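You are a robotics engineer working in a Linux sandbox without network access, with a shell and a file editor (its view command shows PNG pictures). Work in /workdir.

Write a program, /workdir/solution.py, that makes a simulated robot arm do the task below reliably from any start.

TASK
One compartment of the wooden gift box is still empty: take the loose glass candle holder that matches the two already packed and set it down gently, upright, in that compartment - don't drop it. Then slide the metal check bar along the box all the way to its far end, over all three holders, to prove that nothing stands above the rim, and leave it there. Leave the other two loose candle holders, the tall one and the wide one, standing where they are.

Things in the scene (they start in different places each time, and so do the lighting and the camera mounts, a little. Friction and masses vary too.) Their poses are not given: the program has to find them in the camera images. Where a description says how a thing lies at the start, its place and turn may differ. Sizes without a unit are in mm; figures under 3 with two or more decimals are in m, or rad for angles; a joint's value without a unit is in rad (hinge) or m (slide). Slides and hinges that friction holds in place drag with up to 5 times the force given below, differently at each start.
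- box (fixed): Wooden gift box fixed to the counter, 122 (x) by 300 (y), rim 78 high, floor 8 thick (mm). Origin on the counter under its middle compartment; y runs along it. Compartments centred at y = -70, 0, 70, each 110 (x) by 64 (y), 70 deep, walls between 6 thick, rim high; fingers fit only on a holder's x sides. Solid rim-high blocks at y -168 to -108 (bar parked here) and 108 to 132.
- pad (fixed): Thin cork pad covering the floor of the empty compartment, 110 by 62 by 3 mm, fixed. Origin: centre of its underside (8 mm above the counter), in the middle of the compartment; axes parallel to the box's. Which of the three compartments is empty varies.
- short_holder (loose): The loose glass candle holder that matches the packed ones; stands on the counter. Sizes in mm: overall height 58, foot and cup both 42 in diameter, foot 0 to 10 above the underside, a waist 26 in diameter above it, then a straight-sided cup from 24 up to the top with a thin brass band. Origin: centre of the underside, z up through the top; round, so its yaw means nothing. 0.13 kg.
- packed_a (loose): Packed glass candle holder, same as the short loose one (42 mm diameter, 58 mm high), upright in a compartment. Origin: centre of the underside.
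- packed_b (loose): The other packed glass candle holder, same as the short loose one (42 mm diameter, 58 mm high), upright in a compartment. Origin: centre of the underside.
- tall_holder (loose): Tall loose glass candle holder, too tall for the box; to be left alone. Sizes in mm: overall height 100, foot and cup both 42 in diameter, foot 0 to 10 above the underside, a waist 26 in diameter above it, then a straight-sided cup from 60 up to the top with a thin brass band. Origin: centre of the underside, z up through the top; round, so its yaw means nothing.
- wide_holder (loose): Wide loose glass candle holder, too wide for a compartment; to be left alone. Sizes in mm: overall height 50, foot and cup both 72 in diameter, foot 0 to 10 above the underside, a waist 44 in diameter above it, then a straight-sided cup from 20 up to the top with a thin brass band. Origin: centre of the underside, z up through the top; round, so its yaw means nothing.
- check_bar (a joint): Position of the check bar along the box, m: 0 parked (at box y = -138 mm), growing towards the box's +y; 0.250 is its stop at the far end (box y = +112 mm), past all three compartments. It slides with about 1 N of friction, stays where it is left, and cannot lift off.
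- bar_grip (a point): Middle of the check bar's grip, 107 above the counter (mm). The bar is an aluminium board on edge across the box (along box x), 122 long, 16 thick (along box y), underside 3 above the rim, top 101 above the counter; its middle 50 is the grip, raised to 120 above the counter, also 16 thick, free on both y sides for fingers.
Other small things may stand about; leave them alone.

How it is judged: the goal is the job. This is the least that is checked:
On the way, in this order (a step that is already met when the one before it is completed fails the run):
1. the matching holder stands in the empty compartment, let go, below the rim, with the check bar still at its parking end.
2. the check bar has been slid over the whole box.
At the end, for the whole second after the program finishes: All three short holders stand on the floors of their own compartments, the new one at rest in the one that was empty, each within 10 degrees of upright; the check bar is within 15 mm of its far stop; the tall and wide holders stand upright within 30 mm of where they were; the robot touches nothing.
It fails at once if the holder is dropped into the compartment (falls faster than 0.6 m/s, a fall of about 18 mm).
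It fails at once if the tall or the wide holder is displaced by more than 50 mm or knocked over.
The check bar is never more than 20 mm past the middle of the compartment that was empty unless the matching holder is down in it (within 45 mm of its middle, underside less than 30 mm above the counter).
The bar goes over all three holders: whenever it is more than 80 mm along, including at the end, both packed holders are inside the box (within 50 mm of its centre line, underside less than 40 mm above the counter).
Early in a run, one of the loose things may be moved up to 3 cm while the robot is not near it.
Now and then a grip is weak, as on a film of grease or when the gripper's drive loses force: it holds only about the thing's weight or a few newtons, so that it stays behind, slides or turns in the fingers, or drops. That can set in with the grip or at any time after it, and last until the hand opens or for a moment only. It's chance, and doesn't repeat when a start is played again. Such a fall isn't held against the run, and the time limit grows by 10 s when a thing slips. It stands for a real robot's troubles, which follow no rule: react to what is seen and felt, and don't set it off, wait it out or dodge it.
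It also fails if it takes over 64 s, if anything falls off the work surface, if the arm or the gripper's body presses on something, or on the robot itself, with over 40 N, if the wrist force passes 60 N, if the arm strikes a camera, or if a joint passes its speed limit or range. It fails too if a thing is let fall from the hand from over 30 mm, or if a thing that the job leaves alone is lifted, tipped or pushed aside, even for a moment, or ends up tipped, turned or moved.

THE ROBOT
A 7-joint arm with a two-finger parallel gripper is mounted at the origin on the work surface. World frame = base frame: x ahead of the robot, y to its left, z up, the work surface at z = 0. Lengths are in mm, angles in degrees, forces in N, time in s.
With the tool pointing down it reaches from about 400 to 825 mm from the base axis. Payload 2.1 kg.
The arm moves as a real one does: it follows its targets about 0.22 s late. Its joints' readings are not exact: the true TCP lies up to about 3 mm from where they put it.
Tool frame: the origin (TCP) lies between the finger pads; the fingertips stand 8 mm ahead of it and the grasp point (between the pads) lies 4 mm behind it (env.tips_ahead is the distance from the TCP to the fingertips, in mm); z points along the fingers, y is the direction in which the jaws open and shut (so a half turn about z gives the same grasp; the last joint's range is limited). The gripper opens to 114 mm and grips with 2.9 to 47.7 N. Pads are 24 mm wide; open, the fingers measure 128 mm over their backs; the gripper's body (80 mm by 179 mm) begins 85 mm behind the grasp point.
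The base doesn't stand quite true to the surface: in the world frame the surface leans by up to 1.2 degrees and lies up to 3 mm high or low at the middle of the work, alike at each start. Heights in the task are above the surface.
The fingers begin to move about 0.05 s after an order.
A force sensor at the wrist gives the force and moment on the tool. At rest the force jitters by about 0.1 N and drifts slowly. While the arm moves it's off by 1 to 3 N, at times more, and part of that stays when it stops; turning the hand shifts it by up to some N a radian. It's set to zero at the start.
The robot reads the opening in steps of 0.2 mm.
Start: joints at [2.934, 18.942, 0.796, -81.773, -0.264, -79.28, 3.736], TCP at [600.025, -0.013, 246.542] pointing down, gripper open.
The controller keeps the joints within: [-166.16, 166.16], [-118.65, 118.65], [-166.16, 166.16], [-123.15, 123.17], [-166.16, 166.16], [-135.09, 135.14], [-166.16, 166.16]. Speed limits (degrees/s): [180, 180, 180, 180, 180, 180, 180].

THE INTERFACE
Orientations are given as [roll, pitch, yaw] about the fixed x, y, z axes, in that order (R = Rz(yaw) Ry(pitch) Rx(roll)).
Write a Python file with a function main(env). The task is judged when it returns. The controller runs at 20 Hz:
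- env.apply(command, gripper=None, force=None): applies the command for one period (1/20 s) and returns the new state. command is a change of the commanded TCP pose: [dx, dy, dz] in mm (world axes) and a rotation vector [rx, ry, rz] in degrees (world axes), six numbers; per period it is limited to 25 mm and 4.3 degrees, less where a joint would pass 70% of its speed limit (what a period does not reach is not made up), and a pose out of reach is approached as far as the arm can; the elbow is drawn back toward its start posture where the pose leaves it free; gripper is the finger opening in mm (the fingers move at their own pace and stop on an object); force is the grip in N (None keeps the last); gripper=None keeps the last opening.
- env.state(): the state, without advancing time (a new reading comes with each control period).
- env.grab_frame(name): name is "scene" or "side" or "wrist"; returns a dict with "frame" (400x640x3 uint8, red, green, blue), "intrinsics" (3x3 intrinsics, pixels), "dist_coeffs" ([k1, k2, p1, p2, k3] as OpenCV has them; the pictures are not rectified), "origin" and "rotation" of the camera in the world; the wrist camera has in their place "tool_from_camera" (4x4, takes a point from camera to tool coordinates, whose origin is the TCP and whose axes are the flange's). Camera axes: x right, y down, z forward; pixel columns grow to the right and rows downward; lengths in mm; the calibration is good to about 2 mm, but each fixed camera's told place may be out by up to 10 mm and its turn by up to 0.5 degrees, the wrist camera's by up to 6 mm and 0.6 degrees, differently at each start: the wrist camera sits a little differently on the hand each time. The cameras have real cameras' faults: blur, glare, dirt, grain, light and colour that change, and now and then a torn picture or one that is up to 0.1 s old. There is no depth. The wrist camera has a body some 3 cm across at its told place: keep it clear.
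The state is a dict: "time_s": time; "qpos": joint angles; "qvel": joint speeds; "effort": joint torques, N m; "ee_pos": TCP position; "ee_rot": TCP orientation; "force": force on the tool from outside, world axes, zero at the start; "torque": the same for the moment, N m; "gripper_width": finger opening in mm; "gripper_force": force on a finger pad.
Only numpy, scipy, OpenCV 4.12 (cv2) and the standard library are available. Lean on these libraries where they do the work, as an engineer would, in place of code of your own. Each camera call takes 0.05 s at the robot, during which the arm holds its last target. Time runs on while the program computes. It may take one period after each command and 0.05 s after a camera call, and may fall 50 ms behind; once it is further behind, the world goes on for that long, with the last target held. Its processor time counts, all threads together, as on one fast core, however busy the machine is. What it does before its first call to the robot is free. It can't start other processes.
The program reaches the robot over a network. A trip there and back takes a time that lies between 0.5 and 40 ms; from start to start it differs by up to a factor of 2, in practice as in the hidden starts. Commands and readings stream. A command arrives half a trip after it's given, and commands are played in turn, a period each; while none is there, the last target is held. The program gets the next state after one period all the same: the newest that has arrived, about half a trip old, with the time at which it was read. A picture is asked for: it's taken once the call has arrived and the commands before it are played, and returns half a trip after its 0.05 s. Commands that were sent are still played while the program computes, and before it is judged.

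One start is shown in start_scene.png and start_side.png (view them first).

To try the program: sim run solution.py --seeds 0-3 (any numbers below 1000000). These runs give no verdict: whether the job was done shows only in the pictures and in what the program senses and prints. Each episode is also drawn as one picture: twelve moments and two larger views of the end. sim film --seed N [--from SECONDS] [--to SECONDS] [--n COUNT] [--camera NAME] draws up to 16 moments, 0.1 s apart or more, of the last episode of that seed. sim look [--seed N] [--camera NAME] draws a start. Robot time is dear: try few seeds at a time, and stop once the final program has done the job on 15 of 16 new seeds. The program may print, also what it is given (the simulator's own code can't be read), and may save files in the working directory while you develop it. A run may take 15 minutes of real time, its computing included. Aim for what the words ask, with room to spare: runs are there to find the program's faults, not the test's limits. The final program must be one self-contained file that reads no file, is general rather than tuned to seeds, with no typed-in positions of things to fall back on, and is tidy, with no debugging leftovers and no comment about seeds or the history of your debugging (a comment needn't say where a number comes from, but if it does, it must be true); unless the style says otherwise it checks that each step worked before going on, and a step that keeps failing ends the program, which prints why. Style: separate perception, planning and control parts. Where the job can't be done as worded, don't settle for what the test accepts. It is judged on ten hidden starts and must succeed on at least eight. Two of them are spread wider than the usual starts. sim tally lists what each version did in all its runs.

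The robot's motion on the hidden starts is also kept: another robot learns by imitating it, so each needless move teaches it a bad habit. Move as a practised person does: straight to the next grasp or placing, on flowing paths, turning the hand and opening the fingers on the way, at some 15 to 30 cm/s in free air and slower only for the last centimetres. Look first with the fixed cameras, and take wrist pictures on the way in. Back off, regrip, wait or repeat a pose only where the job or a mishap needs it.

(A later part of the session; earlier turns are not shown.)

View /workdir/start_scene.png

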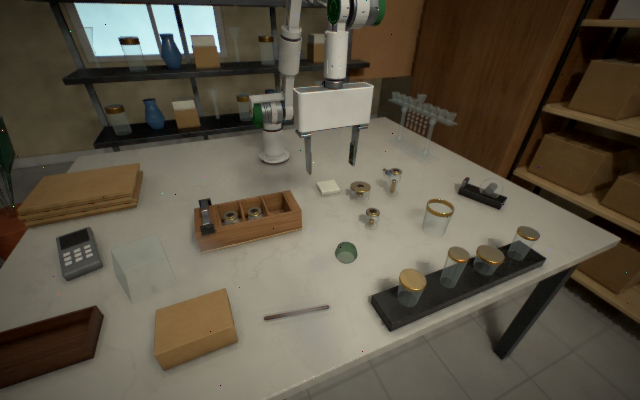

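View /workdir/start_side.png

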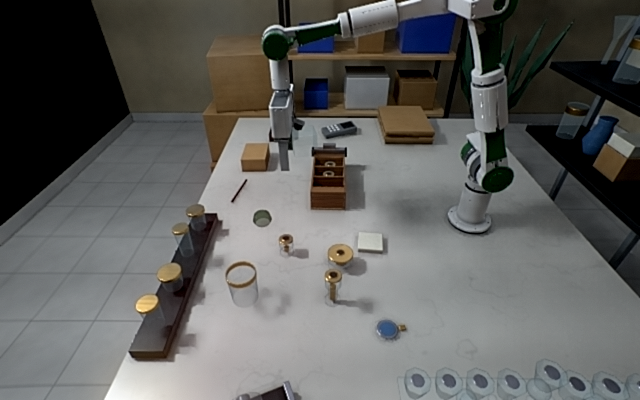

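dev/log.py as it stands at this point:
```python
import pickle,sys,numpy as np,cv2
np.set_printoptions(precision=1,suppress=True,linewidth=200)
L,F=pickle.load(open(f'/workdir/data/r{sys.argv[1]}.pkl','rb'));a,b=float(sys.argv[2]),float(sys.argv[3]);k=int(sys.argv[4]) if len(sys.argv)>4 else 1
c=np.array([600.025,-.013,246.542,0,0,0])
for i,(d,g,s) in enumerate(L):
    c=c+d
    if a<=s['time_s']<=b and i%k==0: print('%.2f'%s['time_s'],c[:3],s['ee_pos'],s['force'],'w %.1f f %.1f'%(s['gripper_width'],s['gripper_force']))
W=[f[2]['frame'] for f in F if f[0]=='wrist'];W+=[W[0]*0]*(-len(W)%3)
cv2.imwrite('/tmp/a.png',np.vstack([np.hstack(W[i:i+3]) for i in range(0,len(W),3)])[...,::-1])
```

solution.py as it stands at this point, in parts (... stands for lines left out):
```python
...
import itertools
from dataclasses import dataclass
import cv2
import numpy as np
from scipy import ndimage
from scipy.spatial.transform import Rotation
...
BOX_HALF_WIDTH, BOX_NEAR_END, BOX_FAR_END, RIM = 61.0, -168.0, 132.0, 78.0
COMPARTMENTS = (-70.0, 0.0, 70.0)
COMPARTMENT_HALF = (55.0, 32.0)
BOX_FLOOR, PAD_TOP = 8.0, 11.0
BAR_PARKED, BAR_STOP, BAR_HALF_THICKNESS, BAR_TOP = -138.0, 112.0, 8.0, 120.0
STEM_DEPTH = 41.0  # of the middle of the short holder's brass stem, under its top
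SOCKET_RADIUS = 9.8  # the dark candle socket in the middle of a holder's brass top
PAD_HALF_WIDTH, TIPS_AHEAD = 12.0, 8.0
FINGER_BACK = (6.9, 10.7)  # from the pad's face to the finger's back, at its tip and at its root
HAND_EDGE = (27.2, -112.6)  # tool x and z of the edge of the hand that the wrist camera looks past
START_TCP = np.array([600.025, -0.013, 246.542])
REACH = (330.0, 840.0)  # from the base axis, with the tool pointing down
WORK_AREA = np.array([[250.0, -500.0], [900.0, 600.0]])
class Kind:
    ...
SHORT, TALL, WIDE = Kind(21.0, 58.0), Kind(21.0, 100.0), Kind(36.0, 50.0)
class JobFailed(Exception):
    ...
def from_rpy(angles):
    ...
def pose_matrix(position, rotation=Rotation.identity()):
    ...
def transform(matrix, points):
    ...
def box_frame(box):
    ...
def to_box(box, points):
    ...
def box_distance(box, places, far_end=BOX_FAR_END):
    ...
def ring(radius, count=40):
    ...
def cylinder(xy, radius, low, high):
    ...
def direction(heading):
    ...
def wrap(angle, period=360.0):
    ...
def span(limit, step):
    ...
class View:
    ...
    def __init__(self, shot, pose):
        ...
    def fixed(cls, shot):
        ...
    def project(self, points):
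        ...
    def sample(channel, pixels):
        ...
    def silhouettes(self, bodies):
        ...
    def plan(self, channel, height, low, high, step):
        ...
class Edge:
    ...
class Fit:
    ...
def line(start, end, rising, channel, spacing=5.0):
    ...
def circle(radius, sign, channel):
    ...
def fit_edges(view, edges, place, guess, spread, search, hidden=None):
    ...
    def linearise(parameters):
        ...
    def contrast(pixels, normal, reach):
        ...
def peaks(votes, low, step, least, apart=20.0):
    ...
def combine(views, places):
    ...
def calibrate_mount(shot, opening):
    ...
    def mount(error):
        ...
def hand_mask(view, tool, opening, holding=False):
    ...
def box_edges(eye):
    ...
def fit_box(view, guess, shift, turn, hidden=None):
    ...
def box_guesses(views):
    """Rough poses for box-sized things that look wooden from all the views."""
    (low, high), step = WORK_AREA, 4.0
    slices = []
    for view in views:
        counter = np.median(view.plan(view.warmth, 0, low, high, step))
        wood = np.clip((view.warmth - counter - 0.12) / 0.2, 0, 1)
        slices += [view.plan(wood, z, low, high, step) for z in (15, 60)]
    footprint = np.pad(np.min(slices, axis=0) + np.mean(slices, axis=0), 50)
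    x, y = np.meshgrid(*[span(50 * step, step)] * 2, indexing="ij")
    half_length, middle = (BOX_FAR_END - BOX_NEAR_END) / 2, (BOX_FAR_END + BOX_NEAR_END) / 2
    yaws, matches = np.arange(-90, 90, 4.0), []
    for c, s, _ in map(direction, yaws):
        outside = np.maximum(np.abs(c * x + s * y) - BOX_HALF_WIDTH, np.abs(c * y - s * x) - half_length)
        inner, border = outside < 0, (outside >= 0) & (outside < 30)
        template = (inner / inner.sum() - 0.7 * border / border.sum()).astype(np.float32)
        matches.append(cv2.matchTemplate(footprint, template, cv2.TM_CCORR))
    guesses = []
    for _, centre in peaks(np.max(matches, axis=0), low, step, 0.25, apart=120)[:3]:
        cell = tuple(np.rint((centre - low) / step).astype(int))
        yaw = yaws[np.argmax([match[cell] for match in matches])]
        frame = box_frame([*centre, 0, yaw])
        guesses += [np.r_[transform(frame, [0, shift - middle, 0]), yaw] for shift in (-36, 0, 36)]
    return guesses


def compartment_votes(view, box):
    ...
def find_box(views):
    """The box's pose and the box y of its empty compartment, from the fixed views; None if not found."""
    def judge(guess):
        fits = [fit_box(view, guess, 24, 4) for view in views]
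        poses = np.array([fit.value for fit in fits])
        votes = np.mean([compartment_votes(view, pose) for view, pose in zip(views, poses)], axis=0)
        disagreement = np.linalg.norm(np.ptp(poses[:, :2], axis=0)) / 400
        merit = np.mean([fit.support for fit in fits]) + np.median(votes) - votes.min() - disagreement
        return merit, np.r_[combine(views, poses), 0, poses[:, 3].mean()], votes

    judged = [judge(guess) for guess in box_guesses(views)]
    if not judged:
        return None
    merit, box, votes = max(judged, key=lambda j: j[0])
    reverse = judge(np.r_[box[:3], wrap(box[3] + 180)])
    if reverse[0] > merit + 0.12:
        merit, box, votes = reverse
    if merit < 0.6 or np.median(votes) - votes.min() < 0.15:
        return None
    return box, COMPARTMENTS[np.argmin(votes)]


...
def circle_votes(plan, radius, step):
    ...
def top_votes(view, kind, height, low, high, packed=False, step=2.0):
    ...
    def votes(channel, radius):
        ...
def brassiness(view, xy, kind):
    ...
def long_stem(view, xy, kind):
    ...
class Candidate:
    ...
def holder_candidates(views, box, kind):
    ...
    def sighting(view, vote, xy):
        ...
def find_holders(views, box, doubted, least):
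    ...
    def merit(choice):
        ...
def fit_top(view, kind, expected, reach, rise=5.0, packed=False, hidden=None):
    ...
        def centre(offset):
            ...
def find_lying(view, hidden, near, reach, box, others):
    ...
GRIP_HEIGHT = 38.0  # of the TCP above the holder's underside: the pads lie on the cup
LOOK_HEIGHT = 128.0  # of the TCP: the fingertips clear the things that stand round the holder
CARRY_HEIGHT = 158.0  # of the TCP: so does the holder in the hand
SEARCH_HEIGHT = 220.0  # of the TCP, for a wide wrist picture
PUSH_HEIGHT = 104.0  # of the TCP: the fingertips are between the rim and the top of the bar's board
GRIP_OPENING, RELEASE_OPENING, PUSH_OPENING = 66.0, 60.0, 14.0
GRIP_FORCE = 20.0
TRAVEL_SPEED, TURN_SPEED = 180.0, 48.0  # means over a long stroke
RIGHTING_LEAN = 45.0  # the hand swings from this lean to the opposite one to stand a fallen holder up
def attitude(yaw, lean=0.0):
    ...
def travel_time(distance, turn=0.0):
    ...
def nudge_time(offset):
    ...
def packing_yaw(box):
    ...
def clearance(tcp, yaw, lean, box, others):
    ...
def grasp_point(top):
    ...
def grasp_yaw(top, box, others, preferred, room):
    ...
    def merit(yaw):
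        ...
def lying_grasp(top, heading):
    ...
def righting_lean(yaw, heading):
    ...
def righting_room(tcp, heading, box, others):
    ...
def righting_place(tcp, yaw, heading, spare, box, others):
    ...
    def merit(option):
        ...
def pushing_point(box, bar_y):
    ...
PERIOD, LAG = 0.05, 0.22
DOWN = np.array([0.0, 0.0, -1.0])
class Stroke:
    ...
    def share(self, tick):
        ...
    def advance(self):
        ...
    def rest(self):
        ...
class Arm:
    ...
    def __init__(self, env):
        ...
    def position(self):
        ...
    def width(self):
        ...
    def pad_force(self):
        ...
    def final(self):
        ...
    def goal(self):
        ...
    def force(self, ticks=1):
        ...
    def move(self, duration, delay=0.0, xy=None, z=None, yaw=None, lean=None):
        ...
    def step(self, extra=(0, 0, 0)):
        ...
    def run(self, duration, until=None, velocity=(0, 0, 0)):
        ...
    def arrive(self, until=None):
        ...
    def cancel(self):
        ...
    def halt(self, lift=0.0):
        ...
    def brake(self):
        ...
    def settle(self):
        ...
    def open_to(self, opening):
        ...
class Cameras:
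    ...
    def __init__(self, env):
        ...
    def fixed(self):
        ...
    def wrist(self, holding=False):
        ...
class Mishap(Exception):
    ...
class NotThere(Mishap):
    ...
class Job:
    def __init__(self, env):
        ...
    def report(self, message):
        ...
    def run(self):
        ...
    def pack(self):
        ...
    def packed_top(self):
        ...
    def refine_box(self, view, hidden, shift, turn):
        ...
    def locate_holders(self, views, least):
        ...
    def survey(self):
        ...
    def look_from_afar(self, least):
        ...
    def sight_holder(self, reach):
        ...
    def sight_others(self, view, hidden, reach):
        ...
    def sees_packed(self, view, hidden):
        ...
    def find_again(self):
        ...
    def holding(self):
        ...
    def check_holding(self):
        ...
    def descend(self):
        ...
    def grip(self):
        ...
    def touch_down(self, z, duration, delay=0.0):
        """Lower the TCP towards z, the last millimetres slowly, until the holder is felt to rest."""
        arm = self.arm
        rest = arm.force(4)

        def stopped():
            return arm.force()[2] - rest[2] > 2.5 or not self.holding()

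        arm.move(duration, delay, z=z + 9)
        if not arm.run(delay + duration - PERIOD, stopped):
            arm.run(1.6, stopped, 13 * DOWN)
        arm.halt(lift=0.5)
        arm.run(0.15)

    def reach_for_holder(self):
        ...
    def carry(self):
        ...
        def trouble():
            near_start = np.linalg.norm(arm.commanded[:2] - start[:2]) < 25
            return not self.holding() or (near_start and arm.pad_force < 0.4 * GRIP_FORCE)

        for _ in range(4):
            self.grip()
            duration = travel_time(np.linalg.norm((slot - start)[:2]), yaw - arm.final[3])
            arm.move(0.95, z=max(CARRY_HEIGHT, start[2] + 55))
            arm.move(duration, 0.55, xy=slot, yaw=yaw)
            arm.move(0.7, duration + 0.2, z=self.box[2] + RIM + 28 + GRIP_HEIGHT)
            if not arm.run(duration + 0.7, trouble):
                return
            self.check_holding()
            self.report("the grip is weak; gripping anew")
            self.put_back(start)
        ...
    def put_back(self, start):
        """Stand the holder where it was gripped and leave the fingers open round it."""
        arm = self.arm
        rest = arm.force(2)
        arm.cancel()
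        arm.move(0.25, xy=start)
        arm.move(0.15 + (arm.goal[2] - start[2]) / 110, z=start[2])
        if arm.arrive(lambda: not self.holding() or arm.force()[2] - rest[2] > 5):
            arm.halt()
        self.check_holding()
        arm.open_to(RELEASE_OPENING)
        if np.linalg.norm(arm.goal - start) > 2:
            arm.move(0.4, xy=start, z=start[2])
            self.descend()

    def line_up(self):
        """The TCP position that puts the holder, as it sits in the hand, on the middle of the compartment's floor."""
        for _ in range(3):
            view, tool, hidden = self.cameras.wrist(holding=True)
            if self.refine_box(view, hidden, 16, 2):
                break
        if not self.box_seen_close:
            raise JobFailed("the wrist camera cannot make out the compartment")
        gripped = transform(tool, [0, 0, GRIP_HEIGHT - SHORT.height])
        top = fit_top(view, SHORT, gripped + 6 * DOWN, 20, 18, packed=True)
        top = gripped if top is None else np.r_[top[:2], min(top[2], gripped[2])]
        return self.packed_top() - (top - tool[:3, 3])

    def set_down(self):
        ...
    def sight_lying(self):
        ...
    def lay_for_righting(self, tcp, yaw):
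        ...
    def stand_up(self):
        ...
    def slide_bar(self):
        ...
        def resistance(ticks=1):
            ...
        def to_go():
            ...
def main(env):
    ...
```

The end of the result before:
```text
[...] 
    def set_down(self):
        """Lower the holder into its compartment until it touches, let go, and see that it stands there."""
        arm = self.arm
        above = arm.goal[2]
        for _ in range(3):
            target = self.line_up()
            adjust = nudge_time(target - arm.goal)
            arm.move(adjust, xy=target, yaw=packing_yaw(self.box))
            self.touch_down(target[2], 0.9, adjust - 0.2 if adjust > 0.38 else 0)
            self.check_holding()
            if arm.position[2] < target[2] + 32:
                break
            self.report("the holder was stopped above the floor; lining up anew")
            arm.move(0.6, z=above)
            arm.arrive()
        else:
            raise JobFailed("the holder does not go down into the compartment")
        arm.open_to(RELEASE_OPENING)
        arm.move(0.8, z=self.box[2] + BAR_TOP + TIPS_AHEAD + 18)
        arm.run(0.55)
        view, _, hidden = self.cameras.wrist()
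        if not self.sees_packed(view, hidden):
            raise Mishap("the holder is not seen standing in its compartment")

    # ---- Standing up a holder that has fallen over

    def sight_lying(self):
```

```bash
cd /workdir; python - <<'E'
s=open('solution.py').read()
def rep(a,b):
    global s
    assert s.count(a)==1,a
    s=s.replace(a,b)
rep('''            arm.run(1.6, stopped, 13 * DOWN)
''','''            arm.run(2.2, stopped, 13 * DOWN)
        if arm.position[2] > z + 6 and self.holding():  # too early to trust: unload the sensor and feel again
            arm.halt(lift=2.0)
            arm.arrive()
            rest = arm.force(3)
            arm.run((arm.position[2] - z + 15) / 16, stopped, 16 * DOWN)
''')
rep('''    reverse = judge(np.r_[box[:3], wrap(box[3] + 180)])
    if reverse[0] > merit + 0.12:
        merit, box, votes = reverse
''','')
rep('''    """Rough poses for box-sized things that look wooden from all the views."""''','''    """Rough poses for box-sized things that look wooden from all the views.

    The box is taken to be turned by less than 90 degrees, that is, with the bar parked towards the robot's right.
    """''')
rep('self.refine_box(view, hidden, 16, 2)','self.refine_box(view, hidden, 16 if self.box_seen_close else 22, 2)')
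rep('''        if not self.box_seen_close:
            raise''','''        self.check_holding()
        if not self.box_seen_close:
            raise''' ) if 0 else None
open('solution.py','w').write(s)
E
sim run solution.py --seeds 100 | tee /tmp/p.txt; grep -q Traceback /tmp/p.txt || sim run solution.py --seeds 101-107 | grep -v "drawn\|printed\|stands in"
```

```text
seed 100: ran (16.98 s, 0.56 s of it while the program computed)
  peaks (forces smoothed over 0.04 s; joint_speed as a share of its limit): {'wrist_N': 14.99, 'joint_speed': 0.23}
  printed:
      0.8 s  box at [481. -66.], turned -12, empty at y = 0; holder at [468. 253.]
     10.2 s  a holder's top is seen (-1, +2) mm from the middle of the compartment
     10.2 s  the holder stands in its compartment
     14.5 s  the push has ended +1 mm from where the stop was expected
     15.6 s  the bar is at its far stop
seed 100 drawn, picture: /workdir/pics/film_73_100.png
1 run
seed 101: ran (16.82 s, 0.59 s of it while the program computed)
  peaks (forces smoothed over 0.04 s; joint_speed as a share of its limit): {'wrist_N': 13.17, 'joint_speed': 0.29}
      0.8 s  box at [483. -97.], turned 3, empty at y = -70; holder at [613. 304.]
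     10.9 s  a holder's top is seen (+2, -1) mm from the middle of the compartment
     14.3 s  the push has ended +1 mm from where the stop was expected
     15.5 s  the bar is at its far stop
seed 102: ran (18.28 s, 0.56 s of it while the program computed)
  peaks (forces smoothed over 0.04 s; joint_speed as a share of its limit): {'wrist_N': 13.52, 'joint_speed': 0.2}
      0.8 s  box at [ 616. -136.], turned -5, empty at y = -70; holder at [431. 351.]
     12.3 s  a holder's top is seen (+1, +0) mm from the middle of the compartment
     15.8 s  the push has ended +1 mm from where the stop was expected
     16.9 s  the bar is at its far stop
seed 103: ran (16.64 s, 0.57 s of it while the program computed)
  peaks (forces smoothed over 0.04 s; joint_speed as a share of its limit): {'wrist_N': 12.41, 'joint_speed': 0.34}
      0.8 s  box at [427. -33.], turned 9, empty at y = 0; holder at [603. 220.]
     10.3 s  a holder's top is seen (+0, -0) mm from the middle of the compartment
     14.2 s  the push has ended +2 mm from where the stop was expected
     15.3 s  the bar is at its far stop
seed 104: ran (16.1 s, 0.57 s of it while the program computed)
  peaks (forces smoothed over 0.04 s; joint_speed as a share of its limit): {'wrist_N': 8.99, 'joint_speed': 0.29}
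      0.8 s  box at [604.   9.], turned -9, empty at y = -70; holder at [661. 258.]
     10.0 s  a holder's top is seen (-1, +1) mm from the middle of the compartment
     13.6 s  the push has ended +2 mm from where the stop was expected
     14.8 s  the bar is at its far stop
seed 105: ran (18.72 s, 0.54 s of it while the program computed)
  peaks (forces smoothed over 0.04 s; joint_speed as a share of its limit): {'wrist_N': 11.3, 'joint_speed': 0.29}
      0.8 s  box at [632. -84.], turned 1, empty at y = 70; holder at [597. 295.]
      5.4 s  the grip is weak; gripping anew
     12.0 s  a holder's top is seen (-0, +1) mm from the middle of the compartment
     16.2 s  the push has ended +0 mm from where the stop was expected
     17.4 s  the bar is at its far stop
seed 106: ran (17.38 s, 0.56 s of it while the program computed)
  peaks (forces smoothed over 0.04 s; joint_speed as a share of its limit): {'wrist_N': 12.26, 'joint_speed': 0.25}
      0.8 s  box at [ 540. -149.], turned -1, empty at y = -70; holder at [519. 305.]
     11.4 s  a holder's top is seen (+0, -0) mm from the middle of the compartment
     14.9 s  the push has ended +1 mm from where the stop was expected
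     16.0 s  the bar is at its far stop
seed 107: ran (17.87 s, 0.54 s of it while the program computed)
  peaks (forces smoothed over 0.04 s; joint_speed as a share of its limit): {'wrist_N': 12.69, 'joint_speed': 0.24}
      0.8 s  box at [ 535. -114.], turned 6, empty at y = 0; holder at [515. 349.]
     11.5 s  a holder's top is seen (-0, +1) mm from the middle of the compartment
     15.4 s  the push has ended +3 mm from where the stop was expected
     16.5 s  the bar is at its far stop
7 run
```

```bash
cd /workdir; sim run solution.py --seeds 108-115 | grep -v "drawn\|printed\|stands in"; sim tally | tail -8; python - <<'E'
import cv2,glob,numpy as np,os
ims=[]
for s in range(100,116):
    p=max(glob.glob(f'pics/film_*_{s}.png'),key=os.path.getmtime);im=cv2.imread(p)[675:]
    a=im[100:450,170:450];b=im[130:410,760:1060];c=np.hstack([cv2.resize(a,(224,280)),b[:,:276]]);cv2.putText(c,str(s),(5,20),0,.7,(0,255,255),2);ims.append(c)
cv2.imwrite('/tmp/a.png',np.vstack([np.hstack(ims[i:i+4]) for i in range(0,16,4)]))
E
```

View /tmp/a.png

```text
seed 108: ran (17.59 s, 0.7 s of it while the program computed)
  peaks (forces smoothed over 0.04 s; joint_speed as a share of its limit): {'wrist_N': 13.55, 'joint_speed': 0.25}
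      0.9 s  box at [ 600. -164.], turned -4, empty at y = 0; holder at [490. 280.]
     11.2 s  a holder's top is seen (-0, +2) mm from the middle of the compartment
     15.1 s  the push has ended +2 mm from where the stop was expected
     16.3 s  the bar is at its far stop
seed 109: ran (16.82 s, 0.57 s of it while the program computed)
  peaks (forces smoothed over 0.04 s; joint_speed as a share of its limit): {'wrist_N': 12.63, 'joint_speed': 0.25}
      0.8 s  box at [573. -27.], turned -4, empty at y = 0; holder at [514. 291.]
     10.4 s  a holder's top is seen (-1, +1) mm from the middle of the compartment
     14.3 s  the push has ended +1 mm from where the stop was expected
     15.5 s  the bar is at its far stop
seed 110: ran (18.17 s, 0.6 s of it while the program computed)
  peaks (forces smoothed over 0.04 s; joint_speed as a share of its limit): {'wrist_N': 12.87, 'joint_speed': 0.29}
      0.8 s  box at [606. -13.], turned 0, empty at y = -70; holder at [566. 286.]
      5.1 s  the grip is weak; gripping anew
     11.8 s  a holder's top is seen (+2, +0) mm from the middle of the compartment
     15.7 s  the push has ended +0 mm from where the stop was expected
     16.8 s  the bar is at its far stop
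seed 111: ran (16.89 s, 0.56 s of it while the program computed)
  peaks (forces smoothed over 0.04 s; joint_speed as a share of its limit): {'wrist_N': 12.45, 'joint_speed': 0.34}
      0.8 s  box at [ 433. -110.], turned 5, empty at y = -70; holder at [675. 206.]
     11.0 s  a holder's top is seen (+0, +1) mm from the middle of the compartment
     14.4 s  the push has ended +1 mm from where the stop was expected
     15.6 s  the bar is at its far stop
seed 112: ran (17.78 s, 0.61 s of it while the program computed)
  peaks (forces smoothed over 0.04 s; joint_speed as a share of its limit): {'wrist_N': 13.97, 'joint_speed': 0.21}
      0.9 s  box at [456. -98.], turned -12, empty at y = -70; holder at [476. 332.]
     11.4 s  a holder's top is seen (-1, +1) mm from the middle of the compartment
     15.3 s  the push has ended +1 mm from where the stop was expected
     16.4 s  the bar is at its far stop
seed 113: ran (16.27 s, 0.55 s of it while the program computed)
  peaks (forces smoothed over 0.04 s; joint_speed as a share of its limit): {'wrist_N': 11.47, 'joint_speed': 0.38}
      0.8 s  box at [458. -85.], turned 3, empty at y = 70; holder at [562. 109.]
      9.6 s  a holder's top is seen (-0, +1) mm from the middle of the compartment
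     13.8 s  the push has ended +1 mm from where the stop was expected
     14.9 s  the bar is at its far stop
seed 114: ran (16.28 s, 0.56 s of it while the program computed)
  peaks (forces smoothed over 0.04 s; joint_speed as a share of its limit): {'wrist_N': 11.24, 'joint_speed': 0.35}
      0.8 s  box at [544. -53.], turned 5, empty at y = 0; holder at [417. 154.]
      9.9 s  a holder's top is seen (-0, +1) mm from the middle of the compartment
     13.8 s  the push has ended +2 mm from where the stop was expected
     14.9 s  the bar is at its far stop
seed 115: ran (16.06 s, 0.54 s of it while the program computed)
  peaks (forces smoothed over 0.04 s; joint_speed as a share of its limit): {'wrist_N': 12.12, 'joint_speed': 0.38}
      0.8 s  box at [655.  -3.], turned 8, empty at y = -70; holder at [488. 118.]
     10.1 s  a holder's top is seen (+2, -0) mm from the middle of the compartment
     13.6 s  the push has ended +0 mm from where the stop was expected
     14.7 s  the bar is at its far stop
8 run
version 1, dev/cap.py: 2 runs, on seeds 0-1; peak wrist force 0 N, highest fall 0 mm, largest shift of a thing to be left alone 0 mm
version 2, dev/cap.py: 24 runs, on seeds 0-23; peak wrist force 0 N, highest fall 0 mm, largest shift of a thing to be left alone 0 mm
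version 3, dev/dyn.py: 1 runs, on seeds 0; peak wrist force 1 N, highest fall 0 mm, largest shift of a thing to be left alone 0 mm
version 4, dev/run.py: 34 runs, on seeds 0-9,14-29; peak wrist force 21 N, highest fall 0 mm, largest shift of a thing to be left alone 0 mm
version 5, dev/drop.py: 6 runs, on seeds 8-13; peak wrist force 19 N, highest fall 95 mm, largest shift of a thing to be left alone 24 mm
version 6, dev/drop.py: 2 runs, on seeds 10,13; peak wrist force 14 N, highest fall 98 mm, largest shift of a thing to be left alone 0 mm
version 7, dev/topple.py: 3 runs, on seeds 16,26-27; peak wrist force 16 N, highest fall 67 mm, largest shift of a thing to be left alone 2 mm
version 8, solution.py as it stands: 16 runs, on seeds 100-115; peak wrist force 15 N, highest fall 0 mm, largest shift of a thing to be left alone 3 mm
```

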